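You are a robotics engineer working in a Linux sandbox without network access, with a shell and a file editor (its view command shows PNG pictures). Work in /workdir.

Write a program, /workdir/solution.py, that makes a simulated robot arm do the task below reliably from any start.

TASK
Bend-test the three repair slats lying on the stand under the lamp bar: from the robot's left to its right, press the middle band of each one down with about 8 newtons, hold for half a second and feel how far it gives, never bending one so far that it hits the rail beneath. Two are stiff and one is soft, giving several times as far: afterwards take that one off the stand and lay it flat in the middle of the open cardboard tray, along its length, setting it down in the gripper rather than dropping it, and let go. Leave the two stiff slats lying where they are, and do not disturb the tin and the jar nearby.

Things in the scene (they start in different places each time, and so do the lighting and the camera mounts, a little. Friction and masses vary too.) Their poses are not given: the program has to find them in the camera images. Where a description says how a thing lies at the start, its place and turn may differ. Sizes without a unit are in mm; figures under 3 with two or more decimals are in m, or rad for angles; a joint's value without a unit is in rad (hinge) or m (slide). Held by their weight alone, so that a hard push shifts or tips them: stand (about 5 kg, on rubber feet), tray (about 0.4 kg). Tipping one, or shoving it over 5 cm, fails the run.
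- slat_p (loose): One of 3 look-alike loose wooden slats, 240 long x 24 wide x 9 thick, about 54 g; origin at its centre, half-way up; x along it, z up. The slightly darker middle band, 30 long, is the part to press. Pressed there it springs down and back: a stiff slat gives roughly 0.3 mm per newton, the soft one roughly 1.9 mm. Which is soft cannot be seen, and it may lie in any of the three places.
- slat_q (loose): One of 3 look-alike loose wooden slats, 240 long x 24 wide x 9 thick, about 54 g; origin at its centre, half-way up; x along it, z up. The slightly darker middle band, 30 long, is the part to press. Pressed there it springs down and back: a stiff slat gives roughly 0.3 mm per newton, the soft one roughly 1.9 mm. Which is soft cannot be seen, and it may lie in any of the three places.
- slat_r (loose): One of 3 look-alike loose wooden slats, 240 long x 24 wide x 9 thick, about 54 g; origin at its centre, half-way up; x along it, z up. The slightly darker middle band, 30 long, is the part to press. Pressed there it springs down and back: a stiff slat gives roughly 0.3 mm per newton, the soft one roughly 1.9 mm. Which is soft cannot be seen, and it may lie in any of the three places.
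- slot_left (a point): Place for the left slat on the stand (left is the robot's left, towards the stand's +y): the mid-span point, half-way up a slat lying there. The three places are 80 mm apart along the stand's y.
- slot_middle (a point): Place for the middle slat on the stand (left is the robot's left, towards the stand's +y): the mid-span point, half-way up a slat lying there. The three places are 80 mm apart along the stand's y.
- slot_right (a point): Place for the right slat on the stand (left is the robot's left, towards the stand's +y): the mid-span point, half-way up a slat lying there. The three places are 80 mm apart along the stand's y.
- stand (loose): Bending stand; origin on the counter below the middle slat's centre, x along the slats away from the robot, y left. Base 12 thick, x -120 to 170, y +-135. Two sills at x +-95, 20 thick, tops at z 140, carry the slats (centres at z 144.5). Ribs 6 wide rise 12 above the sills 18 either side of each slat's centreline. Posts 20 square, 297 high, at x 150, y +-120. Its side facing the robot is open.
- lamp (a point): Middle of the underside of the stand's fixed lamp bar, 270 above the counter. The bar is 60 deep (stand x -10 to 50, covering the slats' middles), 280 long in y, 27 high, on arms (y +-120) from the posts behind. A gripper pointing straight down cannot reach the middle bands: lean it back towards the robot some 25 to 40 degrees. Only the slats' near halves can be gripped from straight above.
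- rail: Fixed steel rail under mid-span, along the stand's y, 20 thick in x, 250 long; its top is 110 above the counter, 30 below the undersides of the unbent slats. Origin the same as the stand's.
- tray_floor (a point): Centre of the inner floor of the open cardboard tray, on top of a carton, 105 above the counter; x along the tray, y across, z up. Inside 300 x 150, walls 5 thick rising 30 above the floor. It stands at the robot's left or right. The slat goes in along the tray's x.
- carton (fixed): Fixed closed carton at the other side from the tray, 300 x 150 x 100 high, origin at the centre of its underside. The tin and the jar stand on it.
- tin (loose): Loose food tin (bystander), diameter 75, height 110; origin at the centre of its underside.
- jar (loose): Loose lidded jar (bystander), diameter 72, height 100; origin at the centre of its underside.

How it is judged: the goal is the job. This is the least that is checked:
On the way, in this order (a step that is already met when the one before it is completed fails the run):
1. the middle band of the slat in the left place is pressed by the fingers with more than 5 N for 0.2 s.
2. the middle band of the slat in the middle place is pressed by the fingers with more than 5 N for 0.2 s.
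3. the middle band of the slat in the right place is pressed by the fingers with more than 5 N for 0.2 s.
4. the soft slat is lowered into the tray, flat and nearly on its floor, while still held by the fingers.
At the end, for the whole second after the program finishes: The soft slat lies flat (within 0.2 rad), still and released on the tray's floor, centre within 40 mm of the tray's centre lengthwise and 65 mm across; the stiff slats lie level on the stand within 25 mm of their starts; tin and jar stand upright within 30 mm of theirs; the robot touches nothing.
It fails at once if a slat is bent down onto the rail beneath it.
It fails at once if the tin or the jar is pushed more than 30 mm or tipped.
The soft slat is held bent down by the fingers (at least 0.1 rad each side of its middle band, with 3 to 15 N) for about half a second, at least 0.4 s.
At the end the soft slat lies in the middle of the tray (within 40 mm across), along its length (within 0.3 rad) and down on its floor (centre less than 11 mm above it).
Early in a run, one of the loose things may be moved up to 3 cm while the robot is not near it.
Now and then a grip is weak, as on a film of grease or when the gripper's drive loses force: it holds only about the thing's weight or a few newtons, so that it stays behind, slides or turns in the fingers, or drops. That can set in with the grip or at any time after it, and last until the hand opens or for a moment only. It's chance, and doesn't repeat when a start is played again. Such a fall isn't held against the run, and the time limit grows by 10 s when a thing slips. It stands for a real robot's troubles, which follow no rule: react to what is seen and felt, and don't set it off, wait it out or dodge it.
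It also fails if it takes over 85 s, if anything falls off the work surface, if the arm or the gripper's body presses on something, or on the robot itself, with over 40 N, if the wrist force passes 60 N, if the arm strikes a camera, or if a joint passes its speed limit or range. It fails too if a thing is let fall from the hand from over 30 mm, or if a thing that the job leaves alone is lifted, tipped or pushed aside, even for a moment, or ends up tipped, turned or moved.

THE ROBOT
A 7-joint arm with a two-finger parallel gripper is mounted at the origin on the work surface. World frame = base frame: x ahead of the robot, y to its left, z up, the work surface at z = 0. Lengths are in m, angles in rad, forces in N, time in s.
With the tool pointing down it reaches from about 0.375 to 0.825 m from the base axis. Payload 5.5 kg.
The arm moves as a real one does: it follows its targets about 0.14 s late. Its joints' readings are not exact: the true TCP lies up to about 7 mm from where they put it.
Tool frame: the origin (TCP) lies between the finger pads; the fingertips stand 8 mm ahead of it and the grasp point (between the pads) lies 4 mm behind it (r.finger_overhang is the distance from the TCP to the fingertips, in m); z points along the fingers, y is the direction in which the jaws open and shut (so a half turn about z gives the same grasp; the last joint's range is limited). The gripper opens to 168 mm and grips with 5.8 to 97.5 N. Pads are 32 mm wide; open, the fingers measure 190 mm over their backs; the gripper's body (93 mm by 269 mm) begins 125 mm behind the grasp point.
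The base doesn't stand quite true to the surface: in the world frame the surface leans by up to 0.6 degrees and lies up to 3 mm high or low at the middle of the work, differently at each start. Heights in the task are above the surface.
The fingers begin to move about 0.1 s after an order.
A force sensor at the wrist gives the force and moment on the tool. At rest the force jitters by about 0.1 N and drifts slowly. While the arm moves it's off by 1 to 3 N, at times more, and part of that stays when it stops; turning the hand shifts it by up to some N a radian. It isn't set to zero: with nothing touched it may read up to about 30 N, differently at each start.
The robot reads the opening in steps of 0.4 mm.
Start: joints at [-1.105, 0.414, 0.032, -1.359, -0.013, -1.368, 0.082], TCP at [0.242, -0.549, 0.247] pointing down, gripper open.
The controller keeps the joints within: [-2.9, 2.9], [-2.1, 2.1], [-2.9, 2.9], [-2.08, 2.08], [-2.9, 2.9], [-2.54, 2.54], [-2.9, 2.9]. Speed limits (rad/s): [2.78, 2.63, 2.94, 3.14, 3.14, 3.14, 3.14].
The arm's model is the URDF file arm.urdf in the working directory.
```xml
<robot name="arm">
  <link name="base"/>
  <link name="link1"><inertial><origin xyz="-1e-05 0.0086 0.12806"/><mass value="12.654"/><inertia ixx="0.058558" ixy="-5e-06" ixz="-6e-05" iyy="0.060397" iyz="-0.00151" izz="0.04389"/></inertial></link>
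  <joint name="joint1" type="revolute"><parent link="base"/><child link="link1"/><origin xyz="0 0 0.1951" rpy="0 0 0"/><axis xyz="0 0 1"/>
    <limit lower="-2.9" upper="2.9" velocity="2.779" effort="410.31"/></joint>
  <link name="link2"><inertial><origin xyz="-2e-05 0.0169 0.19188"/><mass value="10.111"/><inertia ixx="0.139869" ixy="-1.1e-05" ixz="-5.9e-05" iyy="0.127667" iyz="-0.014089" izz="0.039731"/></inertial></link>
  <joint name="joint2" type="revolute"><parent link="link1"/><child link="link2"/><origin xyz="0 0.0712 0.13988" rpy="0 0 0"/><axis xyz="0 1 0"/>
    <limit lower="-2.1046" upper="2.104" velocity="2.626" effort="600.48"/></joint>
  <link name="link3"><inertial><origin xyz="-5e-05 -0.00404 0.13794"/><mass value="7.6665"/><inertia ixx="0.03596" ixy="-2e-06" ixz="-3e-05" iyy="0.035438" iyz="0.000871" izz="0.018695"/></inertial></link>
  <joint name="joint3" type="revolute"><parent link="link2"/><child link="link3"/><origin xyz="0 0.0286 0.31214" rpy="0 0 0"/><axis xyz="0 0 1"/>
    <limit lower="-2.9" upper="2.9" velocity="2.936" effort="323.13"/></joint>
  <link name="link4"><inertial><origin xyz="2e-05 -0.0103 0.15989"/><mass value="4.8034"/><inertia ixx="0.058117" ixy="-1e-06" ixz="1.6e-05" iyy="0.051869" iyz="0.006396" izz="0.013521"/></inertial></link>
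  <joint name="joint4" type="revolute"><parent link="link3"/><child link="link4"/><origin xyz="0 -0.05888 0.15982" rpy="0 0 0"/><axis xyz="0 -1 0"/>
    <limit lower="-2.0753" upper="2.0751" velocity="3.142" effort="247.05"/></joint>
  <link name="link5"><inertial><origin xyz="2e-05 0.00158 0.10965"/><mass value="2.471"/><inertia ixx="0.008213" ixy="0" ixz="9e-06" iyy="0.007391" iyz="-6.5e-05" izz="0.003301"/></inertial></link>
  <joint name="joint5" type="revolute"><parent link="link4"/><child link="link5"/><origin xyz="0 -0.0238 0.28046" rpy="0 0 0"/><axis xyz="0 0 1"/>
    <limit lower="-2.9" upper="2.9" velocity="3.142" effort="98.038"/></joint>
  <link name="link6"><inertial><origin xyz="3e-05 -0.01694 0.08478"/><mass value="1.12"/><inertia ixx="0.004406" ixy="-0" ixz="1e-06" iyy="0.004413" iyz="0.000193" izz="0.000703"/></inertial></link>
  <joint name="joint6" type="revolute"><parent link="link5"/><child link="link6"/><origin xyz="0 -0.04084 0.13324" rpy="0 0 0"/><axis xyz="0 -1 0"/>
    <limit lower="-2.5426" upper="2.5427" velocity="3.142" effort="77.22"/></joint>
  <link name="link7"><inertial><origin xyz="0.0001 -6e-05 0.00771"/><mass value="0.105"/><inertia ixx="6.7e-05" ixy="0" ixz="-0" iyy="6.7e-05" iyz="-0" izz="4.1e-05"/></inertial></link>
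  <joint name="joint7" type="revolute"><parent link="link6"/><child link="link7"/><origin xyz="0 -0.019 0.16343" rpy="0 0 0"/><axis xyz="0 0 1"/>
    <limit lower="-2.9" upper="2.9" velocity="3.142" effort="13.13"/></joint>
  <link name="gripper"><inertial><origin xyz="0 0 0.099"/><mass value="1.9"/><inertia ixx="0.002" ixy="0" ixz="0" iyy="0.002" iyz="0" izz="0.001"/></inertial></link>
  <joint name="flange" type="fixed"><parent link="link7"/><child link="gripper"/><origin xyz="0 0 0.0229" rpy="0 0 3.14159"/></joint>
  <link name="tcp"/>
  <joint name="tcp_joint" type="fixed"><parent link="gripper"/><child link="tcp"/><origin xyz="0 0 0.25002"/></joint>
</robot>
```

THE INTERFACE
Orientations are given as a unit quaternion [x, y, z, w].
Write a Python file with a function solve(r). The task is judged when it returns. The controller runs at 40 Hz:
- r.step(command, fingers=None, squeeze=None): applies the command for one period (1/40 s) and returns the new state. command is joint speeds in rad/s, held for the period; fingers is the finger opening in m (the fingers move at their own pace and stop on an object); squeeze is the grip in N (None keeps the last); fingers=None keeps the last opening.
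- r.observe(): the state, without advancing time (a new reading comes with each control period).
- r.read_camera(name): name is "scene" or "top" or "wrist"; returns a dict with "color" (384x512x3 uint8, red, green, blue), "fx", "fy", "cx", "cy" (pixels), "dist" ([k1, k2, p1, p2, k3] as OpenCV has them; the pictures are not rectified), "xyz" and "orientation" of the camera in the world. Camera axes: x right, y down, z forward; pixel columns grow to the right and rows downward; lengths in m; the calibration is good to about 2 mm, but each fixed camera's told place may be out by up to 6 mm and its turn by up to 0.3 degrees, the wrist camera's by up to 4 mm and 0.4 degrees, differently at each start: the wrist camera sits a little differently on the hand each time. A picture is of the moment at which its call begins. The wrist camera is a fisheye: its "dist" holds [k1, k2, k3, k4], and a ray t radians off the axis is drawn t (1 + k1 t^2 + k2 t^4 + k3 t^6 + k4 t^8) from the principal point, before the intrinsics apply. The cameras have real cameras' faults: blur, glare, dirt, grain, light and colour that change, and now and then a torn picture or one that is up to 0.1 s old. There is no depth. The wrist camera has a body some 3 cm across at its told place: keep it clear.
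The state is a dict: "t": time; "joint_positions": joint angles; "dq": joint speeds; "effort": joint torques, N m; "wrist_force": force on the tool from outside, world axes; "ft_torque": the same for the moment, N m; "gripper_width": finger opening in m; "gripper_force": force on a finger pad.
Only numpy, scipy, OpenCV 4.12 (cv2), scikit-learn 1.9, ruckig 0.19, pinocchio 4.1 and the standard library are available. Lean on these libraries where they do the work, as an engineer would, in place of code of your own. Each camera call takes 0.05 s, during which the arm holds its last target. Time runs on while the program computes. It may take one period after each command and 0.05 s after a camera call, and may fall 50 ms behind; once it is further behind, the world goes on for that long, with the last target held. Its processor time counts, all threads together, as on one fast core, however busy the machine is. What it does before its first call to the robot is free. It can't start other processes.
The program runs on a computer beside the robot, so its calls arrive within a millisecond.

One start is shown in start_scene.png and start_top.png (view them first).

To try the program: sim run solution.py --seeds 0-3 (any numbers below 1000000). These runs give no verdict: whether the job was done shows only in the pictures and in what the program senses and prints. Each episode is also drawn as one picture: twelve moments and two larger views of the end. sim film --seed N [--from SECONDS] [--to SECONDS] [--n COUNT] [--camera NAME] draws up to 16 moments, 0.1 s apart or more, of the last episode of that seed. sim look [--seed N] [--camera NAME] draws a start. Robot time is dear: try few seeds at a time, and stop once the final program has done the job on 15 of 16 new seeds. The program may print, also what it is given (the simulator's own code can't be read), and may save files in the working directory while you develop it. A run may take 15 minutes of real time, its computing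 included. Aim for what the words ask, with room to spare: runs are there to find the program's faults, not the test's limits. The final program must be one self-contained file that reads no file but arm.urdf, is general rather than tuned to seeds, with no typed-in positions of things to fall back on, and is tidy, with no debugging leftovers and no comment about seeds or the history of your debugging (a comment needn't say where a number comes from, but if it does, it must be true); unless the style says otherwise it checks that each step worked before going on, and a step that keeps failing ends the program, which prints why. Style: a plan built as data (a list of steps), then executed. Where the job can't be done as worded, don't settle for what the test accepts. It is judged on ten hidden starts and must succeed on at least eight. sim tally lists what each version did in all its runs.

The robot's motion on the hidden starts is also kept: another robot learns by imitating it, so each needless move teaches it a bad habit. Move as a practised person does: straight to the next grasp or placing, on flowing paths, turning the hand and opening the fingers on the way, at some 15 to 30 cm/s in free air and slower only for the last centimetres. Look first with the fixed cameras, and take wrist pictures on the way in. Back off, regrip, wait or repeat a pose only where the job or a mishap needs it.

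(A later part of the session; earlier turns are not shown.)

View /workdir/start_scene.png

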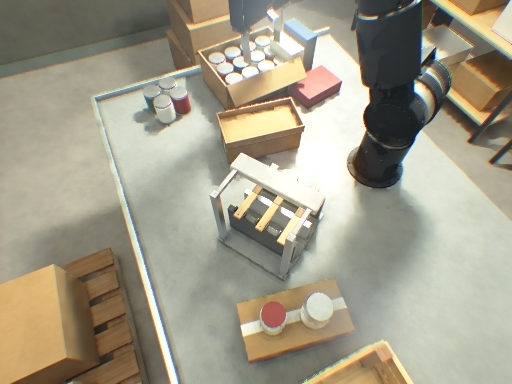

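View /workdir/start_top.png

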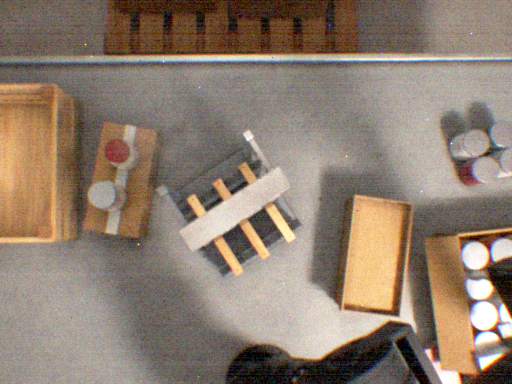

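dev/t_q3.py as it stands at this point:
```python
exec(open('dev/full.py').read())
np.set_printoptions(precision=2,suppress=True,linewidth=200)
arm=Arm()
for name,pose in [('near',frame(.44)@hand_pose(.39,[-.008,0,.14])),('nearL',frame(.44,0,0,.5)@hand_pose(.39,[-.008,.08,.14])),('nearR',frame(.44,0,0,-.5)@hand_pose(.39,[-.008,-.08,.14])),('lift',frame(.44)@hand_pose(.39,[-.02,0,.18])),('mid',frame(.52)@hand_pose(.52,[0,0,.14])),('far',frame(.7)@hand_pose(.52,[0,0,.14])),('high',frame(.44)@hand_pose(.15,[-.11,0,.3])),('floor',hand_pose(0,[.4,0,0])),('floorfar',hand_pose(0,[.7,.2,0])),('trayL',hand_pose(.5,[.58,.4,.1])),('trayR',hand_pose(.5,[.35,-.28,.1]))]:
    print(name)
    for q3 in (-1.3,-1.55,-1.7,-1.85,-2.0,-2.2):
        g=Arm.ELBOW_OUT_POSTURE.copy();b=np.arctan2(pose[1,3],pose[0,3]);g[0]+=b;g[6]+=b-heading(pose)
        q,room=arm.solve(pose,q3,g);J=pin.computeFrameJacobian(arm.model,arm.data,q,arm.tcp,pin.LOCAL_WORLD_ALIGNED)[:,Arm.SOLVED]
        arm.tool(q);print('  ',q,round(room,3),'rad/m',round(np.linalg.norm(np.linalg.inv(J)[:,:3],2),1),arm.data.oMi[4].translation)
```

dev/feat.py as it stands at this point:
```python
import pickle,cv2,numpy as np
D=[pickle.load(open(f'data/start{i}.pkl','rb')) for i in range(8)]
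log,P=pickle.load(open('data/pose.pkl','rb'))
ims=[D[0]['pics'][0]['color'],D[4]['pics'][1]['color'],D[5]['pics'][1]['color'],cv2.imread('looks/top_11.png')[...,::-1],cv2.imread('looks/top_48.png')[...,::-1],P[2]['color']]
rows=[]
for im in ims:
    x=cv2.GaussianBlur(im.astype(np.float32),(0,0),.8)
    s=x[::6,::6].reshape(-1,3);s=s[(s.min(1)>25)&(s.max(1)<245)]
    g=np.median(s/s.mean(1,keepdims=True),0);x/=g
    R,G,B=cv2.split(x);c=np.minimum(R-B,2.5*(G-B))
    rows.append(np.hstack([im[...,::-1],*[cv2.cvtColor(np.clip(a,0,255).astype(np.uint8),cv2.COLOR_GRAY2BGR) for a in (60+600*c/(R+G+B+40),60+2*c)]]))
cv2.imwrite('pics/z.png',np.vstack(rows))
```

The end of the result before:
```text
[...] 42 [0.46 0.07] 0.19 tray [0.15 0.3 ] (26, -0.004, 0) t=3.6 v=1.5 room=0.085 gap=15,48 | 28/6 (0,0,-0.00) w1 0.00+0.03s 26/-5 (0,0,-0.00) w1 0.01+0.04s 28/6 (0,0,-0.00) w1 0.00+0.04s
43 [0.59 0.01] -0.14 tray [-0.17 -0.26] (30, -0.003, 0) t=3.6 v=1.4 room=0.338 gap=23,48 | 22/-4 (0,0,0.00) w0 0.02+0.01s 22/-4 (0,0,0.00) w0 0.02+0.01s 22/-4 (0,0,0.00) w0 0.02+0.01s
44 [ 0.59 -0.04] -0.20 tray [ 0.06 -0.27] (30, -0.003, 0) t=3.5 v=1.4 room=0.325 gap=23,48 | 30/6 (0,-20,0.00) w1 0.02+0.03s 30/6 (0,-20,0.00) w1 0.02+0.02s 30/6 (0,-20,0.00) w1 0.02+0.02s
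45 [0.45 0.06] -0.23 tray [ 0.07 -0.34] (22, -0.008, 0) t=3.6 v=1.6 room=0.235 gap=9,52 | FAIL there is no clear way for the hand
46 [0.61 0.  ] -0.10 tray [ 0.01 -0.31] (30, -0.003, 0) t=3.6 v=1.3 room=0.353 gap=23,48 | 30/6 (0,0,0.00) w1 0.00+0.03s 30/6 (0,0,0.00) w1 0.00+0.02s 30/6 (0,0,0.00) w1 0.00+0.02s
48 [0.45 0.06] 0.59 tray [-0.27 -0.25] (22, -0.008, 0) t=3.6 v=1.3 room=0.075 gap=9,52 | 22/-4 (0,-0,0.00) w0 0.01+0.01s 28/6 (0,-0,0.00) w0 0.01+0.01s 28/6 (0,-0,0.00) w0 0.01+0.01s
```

```bash
cd /workdir; time sim run dev/try.py --seeds 2-3
```

```text
seed 2: ran (16.77 s, 0.14 s of it while the program computed)
  peaks (forces smoothed over 0.04 s; joint_speed as a share of its limit): {'wrist_N': 47.59, 'joint_speed': 0.49}
  printed:
    stand 2.8917 0.8983050847457628 118 [-3.339 -1.746 -3.846] 0.00160463626989793
    stand 3.2917 0.946236559139785 93 [ 0.168 -0.128 -1.406] -0.0009229061109445047
    stand 3.7167 0.9565217391304348 69 [ 0.425  0.222 -1.922] -0.0016596920230761147
    press left 5.3917 0.45519512349652697 5.147642527357998 8.199873141834257 8.096911449781476
    press middle 7.9417 0.43658396000648086 -1.3565738175119746 8.024838196276175 7.906760290289792
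    press right 11.2167 2.8881280758655588 -1.7753456021999958 7.996517445569541 7.996517445569541
    give in mm/N: left 0.46, middle 0.44, right 2.89
    grip 12.5167 0.022997 29.999106159356472
    down 14.8417 -0.00408482556695644
    Traceback (most recent call last):
      File "/workdir/dev/try.py", line 889, in solve
        try: _solve(rec)
             ~~~~~~^^^^^
      File "/workdir/dev/try.py", line 869, in solve
        action(job, *args)
        ~~~~~~^^^^^^^^^^^^
      File "/workdir/dev/try.py", line 856, in let_go
        robot.run()
        ~~~~~~~~~^^
      File "/workdir/dev/try.py", line 552, in run
        raise StepFailed("the hand bumped into something")
    program.StepFailed: the hand bumped into something
    
    data/run_554_8136.pkl (30, -0.003, 0) [ 0.554  0.068 -0.003] 0.13053371112957501
seed 3: ran (9.86 s, 0.13 s of it while the program computed)
  peaks (forces smoothed over 0.04 s; joint_speed as a share of its limit): {'wrist_N': 9.09, 'joint_speed': 0.46}
  printed:
    stand 2.7833 0.872 125 [ 0.739  4.047 -2.385] 0.004092187770542155
    stand 3.1833 0.9052631578947369 95 [ 0.728 -0.668 -0.931] -0.0010208665784592341
    stand 3.6083 0.9420289855072463 69 [-0.363 -0.247 -0.997] 0.0008825490356307863
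    press left 5.5583 0.43526204883516506 1.6455945053430454 8.117820619991615 8.053621540713948
    Traceback (most recent call last):
      File "/workdir/dev/try.py", line 889, in solve
        try: _solve(rec)
             ~~~~~~^^^^^
      File "/workdir/dev/try.py", line 869, in solve
        action(job, *args)
        ~~~~~~^^^^^^^^^^^^
      File "/workdir/dev/try.py", line 789, in press
        raise StepFailed(f"the {place} slat does not push back as it should")
    program.StepFailed: the middle slat does not push back as it should
    
    data/run_492_8128.pkl (28, -0.003, 0) [ 0.492  0.049 -0.004] 0.3022587026150486
seed 2 drawn, picture: /workdir/pics/film_11_2.png
seed 3 drawn, picture: /workdir/pics/film_11_3.png
2 run

real	0m19.310s
user	0m0.019s
sys	0m0.018s
```

```bash
cd /workdir; python3 -c "import matplotlib" ; cat > dev/plot.py <<'E'
import pickle,sys
exec(open('dev/full.py').read())
arm=Arm()
def load(fn):
    d=pickle.load(open(fn,'rb'));L=d['log'];t=np.array([l[2]['t'] for l in L]);q=np.array([l[2]['joint_positions'] for l in L])
    qt=q[0]+np.cumsum([l[0] for l in L],0)/40
    P=np.array([arm.tool(a)[:3,3] for a in q]);T=np.array([arm.tool(a)[:3,3] for a in qt])
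    g=lambda k:np.array([l[2][k] for l in L])
    return d,t,P,T,g('wrist_force'),g('gripper_width'),g('gripper_force')
def panel(t,ys,t0,t1,name,lim=None,H=240,W=1700):
    im=np.full((H,W,3),255,np.uint8);m=(t>=t0)&(t<=t1);lo,hi=lim or (min(y[m].min() for y in ys),max(y[m].max() for y in ys)+1e-6)
    for s in np.arange(np.ceil(t0*2)/2,t1,.5):
        x=int((s-t0)/(t1-t0)*W);cv2.line(im,(x,0),(x,H),(220,220,220));cv2.putText(im,f'{s:g}',(x,H-3),0,.35,(0,0,0))
    st=10**np.floor(np.log10((hi-lo)/3));st*=1 if (hi-lo)/st<12 else 2 if (hi-lo)/st<20 else 5
    for v in np.arange(np.ceil(lo/st)*st,hi,st):
        y=int((hi-v)/(hi-lo)*(H-1));cv2.line(im,(0,y),(W,y),(220,220,220));cv2.putText(im,f'{v:g}',(0,y),0,.35,(0,0,0))
    for y,c in zip(ys,((0,0,255),(0,160,0),(255,0,0))): cv2.polylines(im,[np.c_[(t[m]-t0)/(t1-t0)*W,(hi-y[m])/(hi-lo)*(H-1)].astype(np.int32)],False,c,1,cv2.LINE_AA)
    cv2.putText(im,name,(60,15),0,.5,(0,0,0));im[-1]=0;return im
if __name__=='__main__':
    out=[]
    for fn in sys.argv[3:]:
        d,t,P,T,F,w,g=load(fn);t0,t1=float(sys.argv[1]),float(sys.argv[2]);F=F-F[np.searchsorted(t,t0)]
        v=np.r_[0,np.linalg.norm(np.diff(P,axis=0),axis=1)/np.diff(t)]
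        out+=[panel(t,[T[:,2]*1e3,P[:,2]*1e3],t0,t1,'z target/actual',(100,200)),panel(t,F.T,t0,t1,'F',(-8,14)),panel(t,[v*100,w*1e3,g],t0,t1,'speed cm/s, width, grip',(0,50),160)]
    cv2.imwrite('pics/z.png',np.vstack(out))
E
python3 dev/plot.py 1.5 17 data/run_554_8136.pkl data/run_492_8128.pkl
```

View /workdir/pics/z.png

View /workdir/pics/film_11_2.png

```text
Traceback (most recent call last):
  File "<string>", line 1, in <module>
    import matplotlib
ModuleNotFoundError: No module named 'matplotlib'
```

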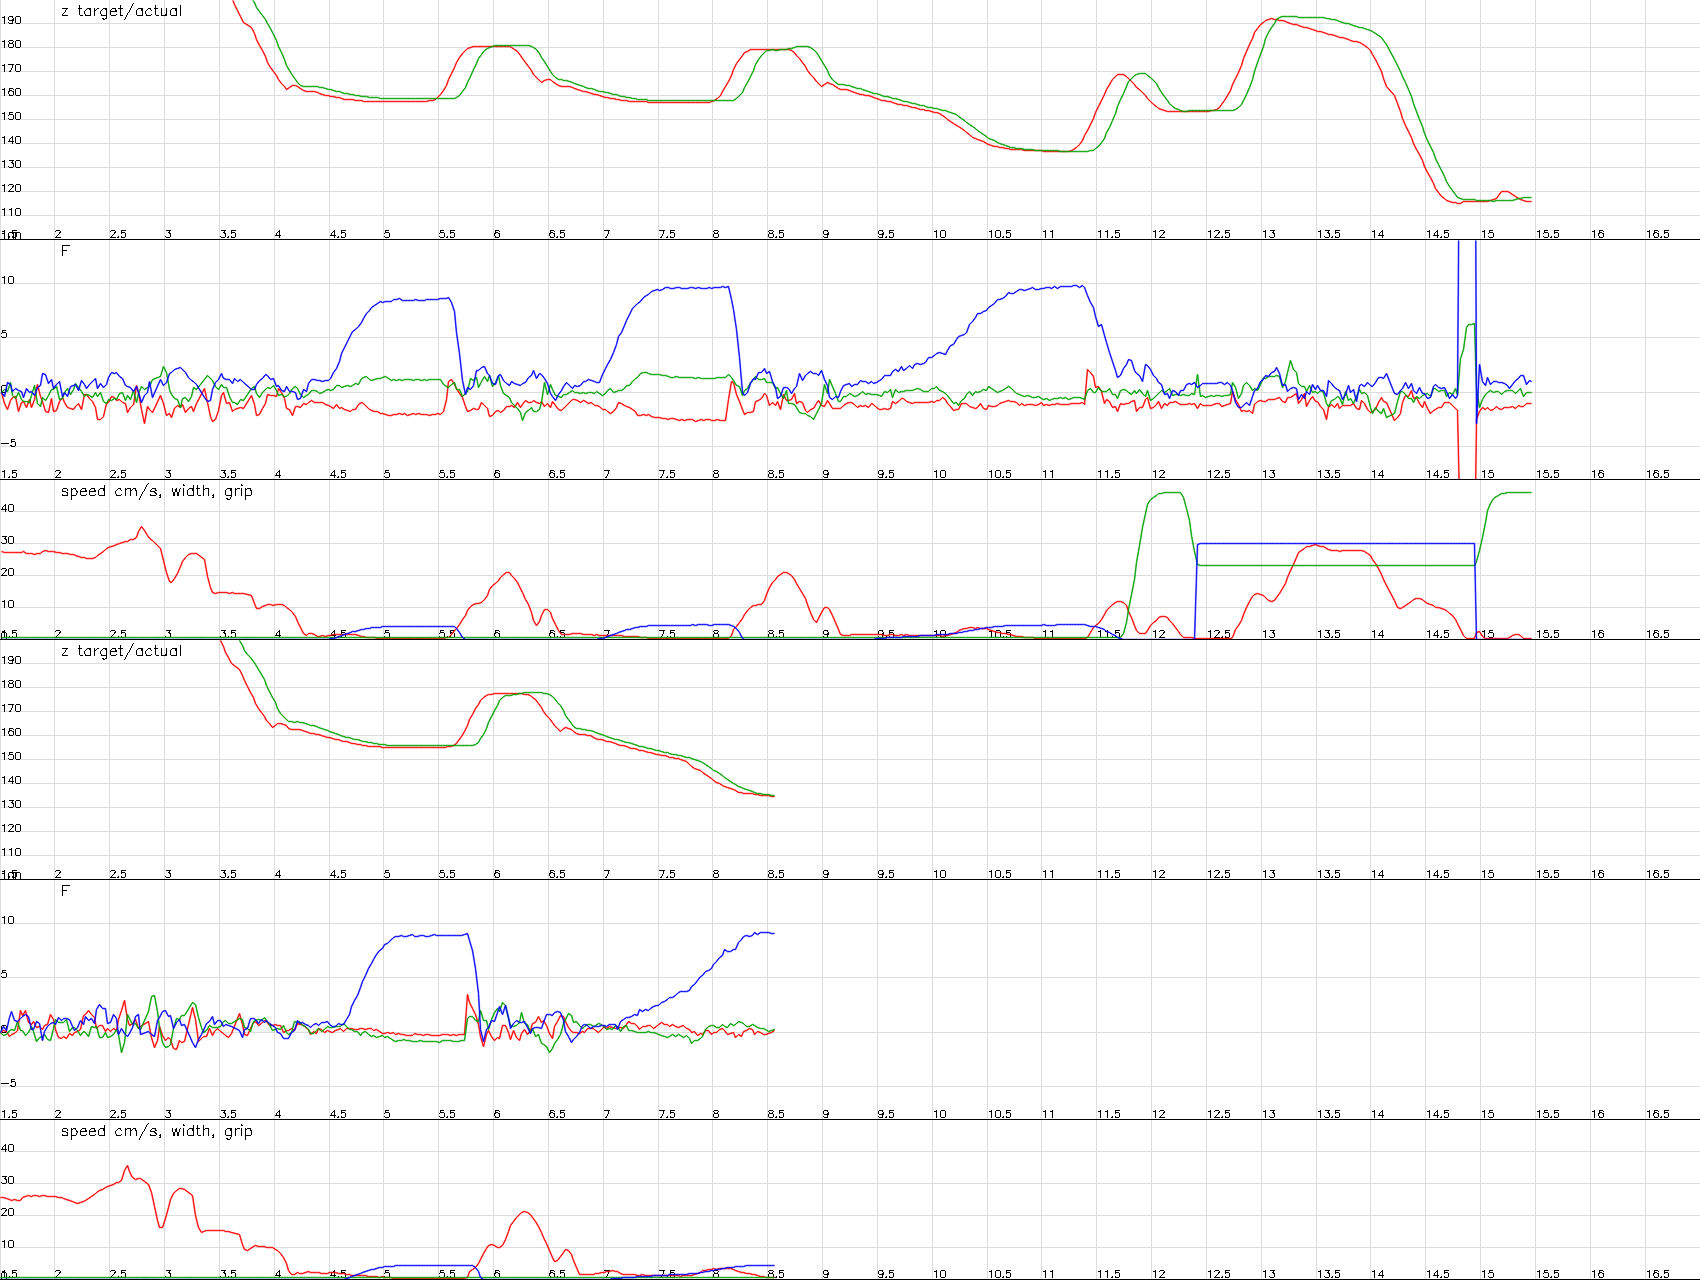

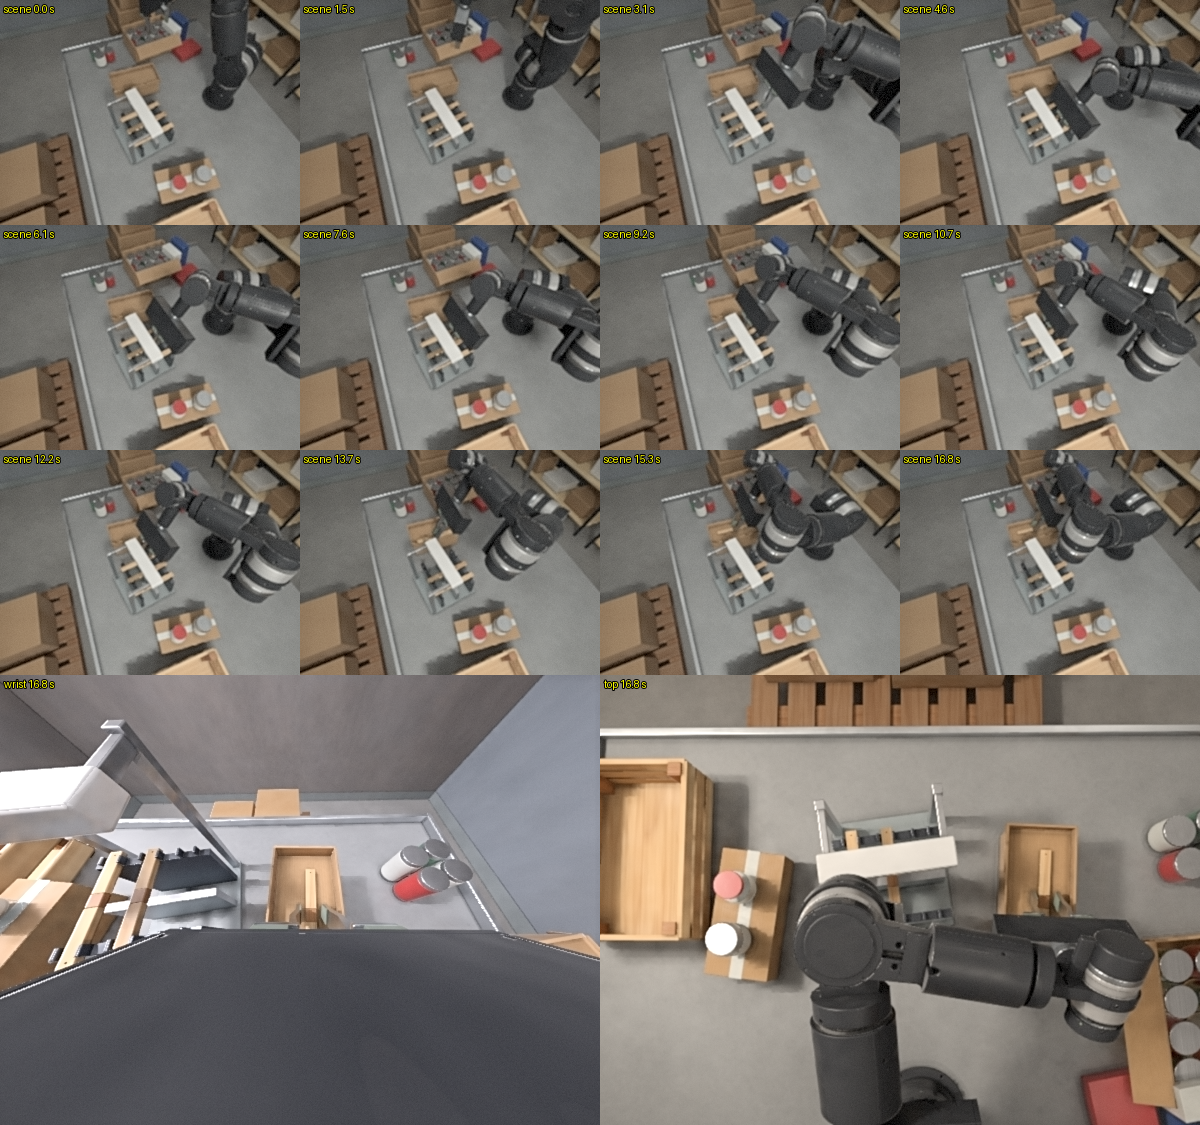

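```bash
cd /workdir; cat > dev/t_w.py <<'E'
from plot import *
np.set_printoptions(precision=2,suppress=True,linewidth=200)
rows=[]
for fn in sys.argv[1:]:
    d,t,P,T,F,w,g=load(fn);W=[p for p in d['pics'] if p['name']=='wrist'];row=[]
    for p in W[:3]:
        v=View(p,True,arm.solids(p['state']['joint_positions'],p['state']['gripper_width'])[:2])
        S=fit_outline([v],STAND_OUTLINE,p['stand'],(0.006, 0.006, 0.006, 0.004, 0.004, 0.03),[(LAMP_CORE,p['stand'])]).pose
        im=cv2.resize(p['color'][70:270,130:400,::-1],None,fx=2.5,fy=2.5,interpolation=cv2.INTER_CUBIC)
        pts=[apply(S,STAND_OUTLINE.silhouette(v,S,[(LAMP_CORE,S)])[0]),apply(S,[(x,y+k,.149) for x in(-.015,.015) for y in(-.08,0,.08) for k in(-.006,0,.006)]),apply(arm.tool(p['state']['joint_positions']),[(x,y,.008) for x in(-.016,.016) for y in(-.011,0,.011)])]
        for X,c in zip(pts,((0,255,0),(255,0,0),(0,0,255))):
            for u in v.project(X): cv2.circle(im,tuple(((u-[130,70]+.5)*2.5).astype(int)),1,c,-1)
        row.append(im)
        for y in (.08,0,-.08):
            s=S@frame(0,y,.1445);f=fit_outline([v],SLAT_OUTLINE,s,(.004,.003,0,0,0,.02),[(LAMP,S)]);e=inverse(s)@f.pose;print(e[:2,3]*1e3,round(heading(e),3),round(f.support,2),f.seen,end=' | ')
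        print()
    rows.append(np.hstack(row))
cv2.imwrite('pics/z.png',np.vstack(rows))
d,t,P,T,F,w,g=load(sys.argv[1])
for k in np.flatnonzero((t>4.3)&(t<5.1)|(t>9.1)&(t<10.9))[::2]: print(round(t[k],2),round(P[k,2]*1e3,2),F[k]-F[170],round(g[k],2))
for k in np.flatnonzero((t>14.6)&(t<15)): print(round(t[k],2),round(T[k,2]*1e3,2),round(P[k,2]*1e3,2),F[k]-F[170],round(g[k],2))
E
python3 dev/t_w.py data/run_554_8136.pkl data/run_492_8128.pkl
```

View /workdir/pics/z.png

```text
[ 0.  -0.1] 0.0 0.96 49 | [ 0.01 -0.41] -0.014 0.66 41 | [0.   0.35] 0.006 0.89 35 | 
[-0.    0.31] -0.005 1.0 25 | [0.   0.03] -0.006 0.61 18 | [-0.   -0.69] 0.002 0.87 31 | 
[0.   0.85] 0.001 1.0 1 | [-0.    0.37] -0.003 1.0 8 | [-0.01  1.78] -0.002 1.0 13 | 
[-4.29 -0.09] -0.0 0.96 52 | [ 2.28 -1.29] -0.015 0.84 44 | [-0.   -0.16] 0.005 0.75 36 | 
[-0.   -0.01] -0.01 1.0 25 | [ 0.   -0.46] -0.0 0.89 19 | [-0.   -0.48] 0.004 1.0 33 | 
[0. 0.] -0.0 0.0 0 | [-0.   -1.09] 0.0 1.0 8 | [-0.    0.37] -0.001 1.0 12 | 
4.32 163.89 [ 0.73 -0.86 -3.8 ] 0.0
4.37 163.85 [ 0.75 -0.5  -3.5 ] 0.0
4.42 163.48 [ 0.76 -0.77 -3.54] 0.0
4.47 163.01 [ 0.54 -0.54 -3.57] 0.0
4.52 162.47 [ 0.33 -0.48 -3.33] 0.03
4.57 161.87 [ 0.51 -0.06 -2.43] 0.62
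4.62 161.31 [ 0.26 -0.24 -1.05] 1.23
4.67 160.82 [0. 0. 0.] 1.75
4.72 160.38 [ 0.11 -0.07  0.97] 2.24
4.77 159.96 [0.51 0.03 1.45] 2.68
4.82 159.58 [0.68 0.69 2.18] 3.11
4.87 159.32 [0.12 0.55 2.88] 3.39
4.92 159.13 [-0.09  0.53  3.34] 3.61
4.97 159.0 [-0.23  0.63  3.68] 3.76
5.02 158.94 [-0.34  0.76  3.7 ] 3.82
5.07 158.93 [-0.46  0.46  3.74] 3.84
9.12 165.56 [ 0.16 -0.75 -5.01] 0.0
9.17 164.54 [ 0.16 -1.49 -4.6 ] 0.0
9.22 164.35 [ 0.68 -1.05 -3.9 ] 0.0
9.27 163.85 [ 0.7  -0.86 -4.09] 0.0
9.32 163.13 [ 0.26 -0.99 -3.94] 0.0
9.37 162.46 [ 0.38 -0.63 -3.65] 0.0
9.42 161.75 [ 0.31 -0.76 -3.8 ] 0.0
9.47 161.02 [ 0.53 -0.82 -3.87] 0.0
9.52 160.37 [ 0.09 -0.98 -3.58] 0.16
9.57 159.76 [ 0.23 -0.62 -3.12] 0.27
9.62 159.19 [ 0.17 -0.42 -3.14] 0.38
9.67 158.6 [ 0.63 -0.44 -2.56] 0.5
9.72 157.97 [ 1.09 -0.62 -2.28] 0.61
9.77 157.38 [ 0.87 -0.52 -2.43] 0.72
9.82 156.82 [ 0.61 -0.51 -2.48] 0.83
9.87 156.27 [ 0.72 -0.28 -2.02] 0.94
9.92 155.73 [ 0.7  -0.62 -2.02] 1.04
9.97 155.19 [ 0.78 -0.58 -1.47] 1.14
10.02 154.65 [ 0.79 -0.29 -1.27] 1.24
10.07 154.12 [ 0.95 -0.47 -0.96] 1.34
10.12 153.64 [ 1.   -0.82 -1.15] 1.44
10.17 153.01 [ 0.39 -1.35 -0.33] 1.6
10.22 152.02 [ 0.12 -1.62  0.23] 1.83
10.27 150.57 [ 0.6  -1.43  0.54] 2.16
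10.32 148.93 [ 0.65 -0.87  0.83] 2.49
10.37 147.2 [ 0.28 -0.92  1.88] 2.82
10.42 145.46 [ 0.27 -0.71  2.58] 3.14
10.47 143.76 [ 0.2  -0.4   2.76] 3.44
10.52 142.24 [ 0.43 -0.15  3.2 ] 3.67
10.57 141.01 [ 0.39 -0.53  3.49] 3.86
10.62 139.97 [ 0.66 -0.56  3.87] 4.01
10.67 139.15 [ 0.79 -0.33  4.13] 4.13
10.72 138.48 [ 0.83 -0.22  4.43] 4.21
10.77 138.03 [ 0.76 -0.74  4.59] 4.28
10.82 137.66 [ 0.63 -0.97  4.8 ] 4.32
10.87 137.43 [ 0.54 -0.98  4.79] 4.37
14.62 119.28 131.07 [ 0.29 -0.58 -4.24] 30.0
14.64 117.81 128.69 [ 0.32 -0.47 -4.25] 30.0
14.67 116.76 126.35 [ 0.72 -0.47 -4.2 ] 30.0
14.69 116.06 124.12 [ 0.7  -1.09 -4.57] 30.0
14.72 115.63 122.07 [ 0.78 -0.73 -5.21] 30.0
14.74 115.34 120.24 [ 0.44 -0.85 -4.85] 30.0
14.77 115.13 118.69 [ 0.22 -0.36 -5.26] 30.0
14.79 114.94 117.45 [ 0.01 -0.85 -4.91] 30.0
14.82 114.75 116.74 [-12.34   2.48  33.24] 30.08
14.84 115.63 116.47 [-17.62   3.28  49.63] 30.12
14.87 115.63 116.44 [-14.97   5.27  42.48] 30.1
14.89 115.63 116.45 [-14.87   5.62  41.85] 30.1
14.92 115.63 116.45 [-14.9    5.62  41.8 ] 30.11
14.94 115.63 116.47 [-14.88   5.64  41.86] 30.11
14.97 115.63 116.14 [-0.84 -0.33 -7.55] 0.0
14.99 115.63 116.12 [-0.04 -2.05 -2.1 ] 0.0
```

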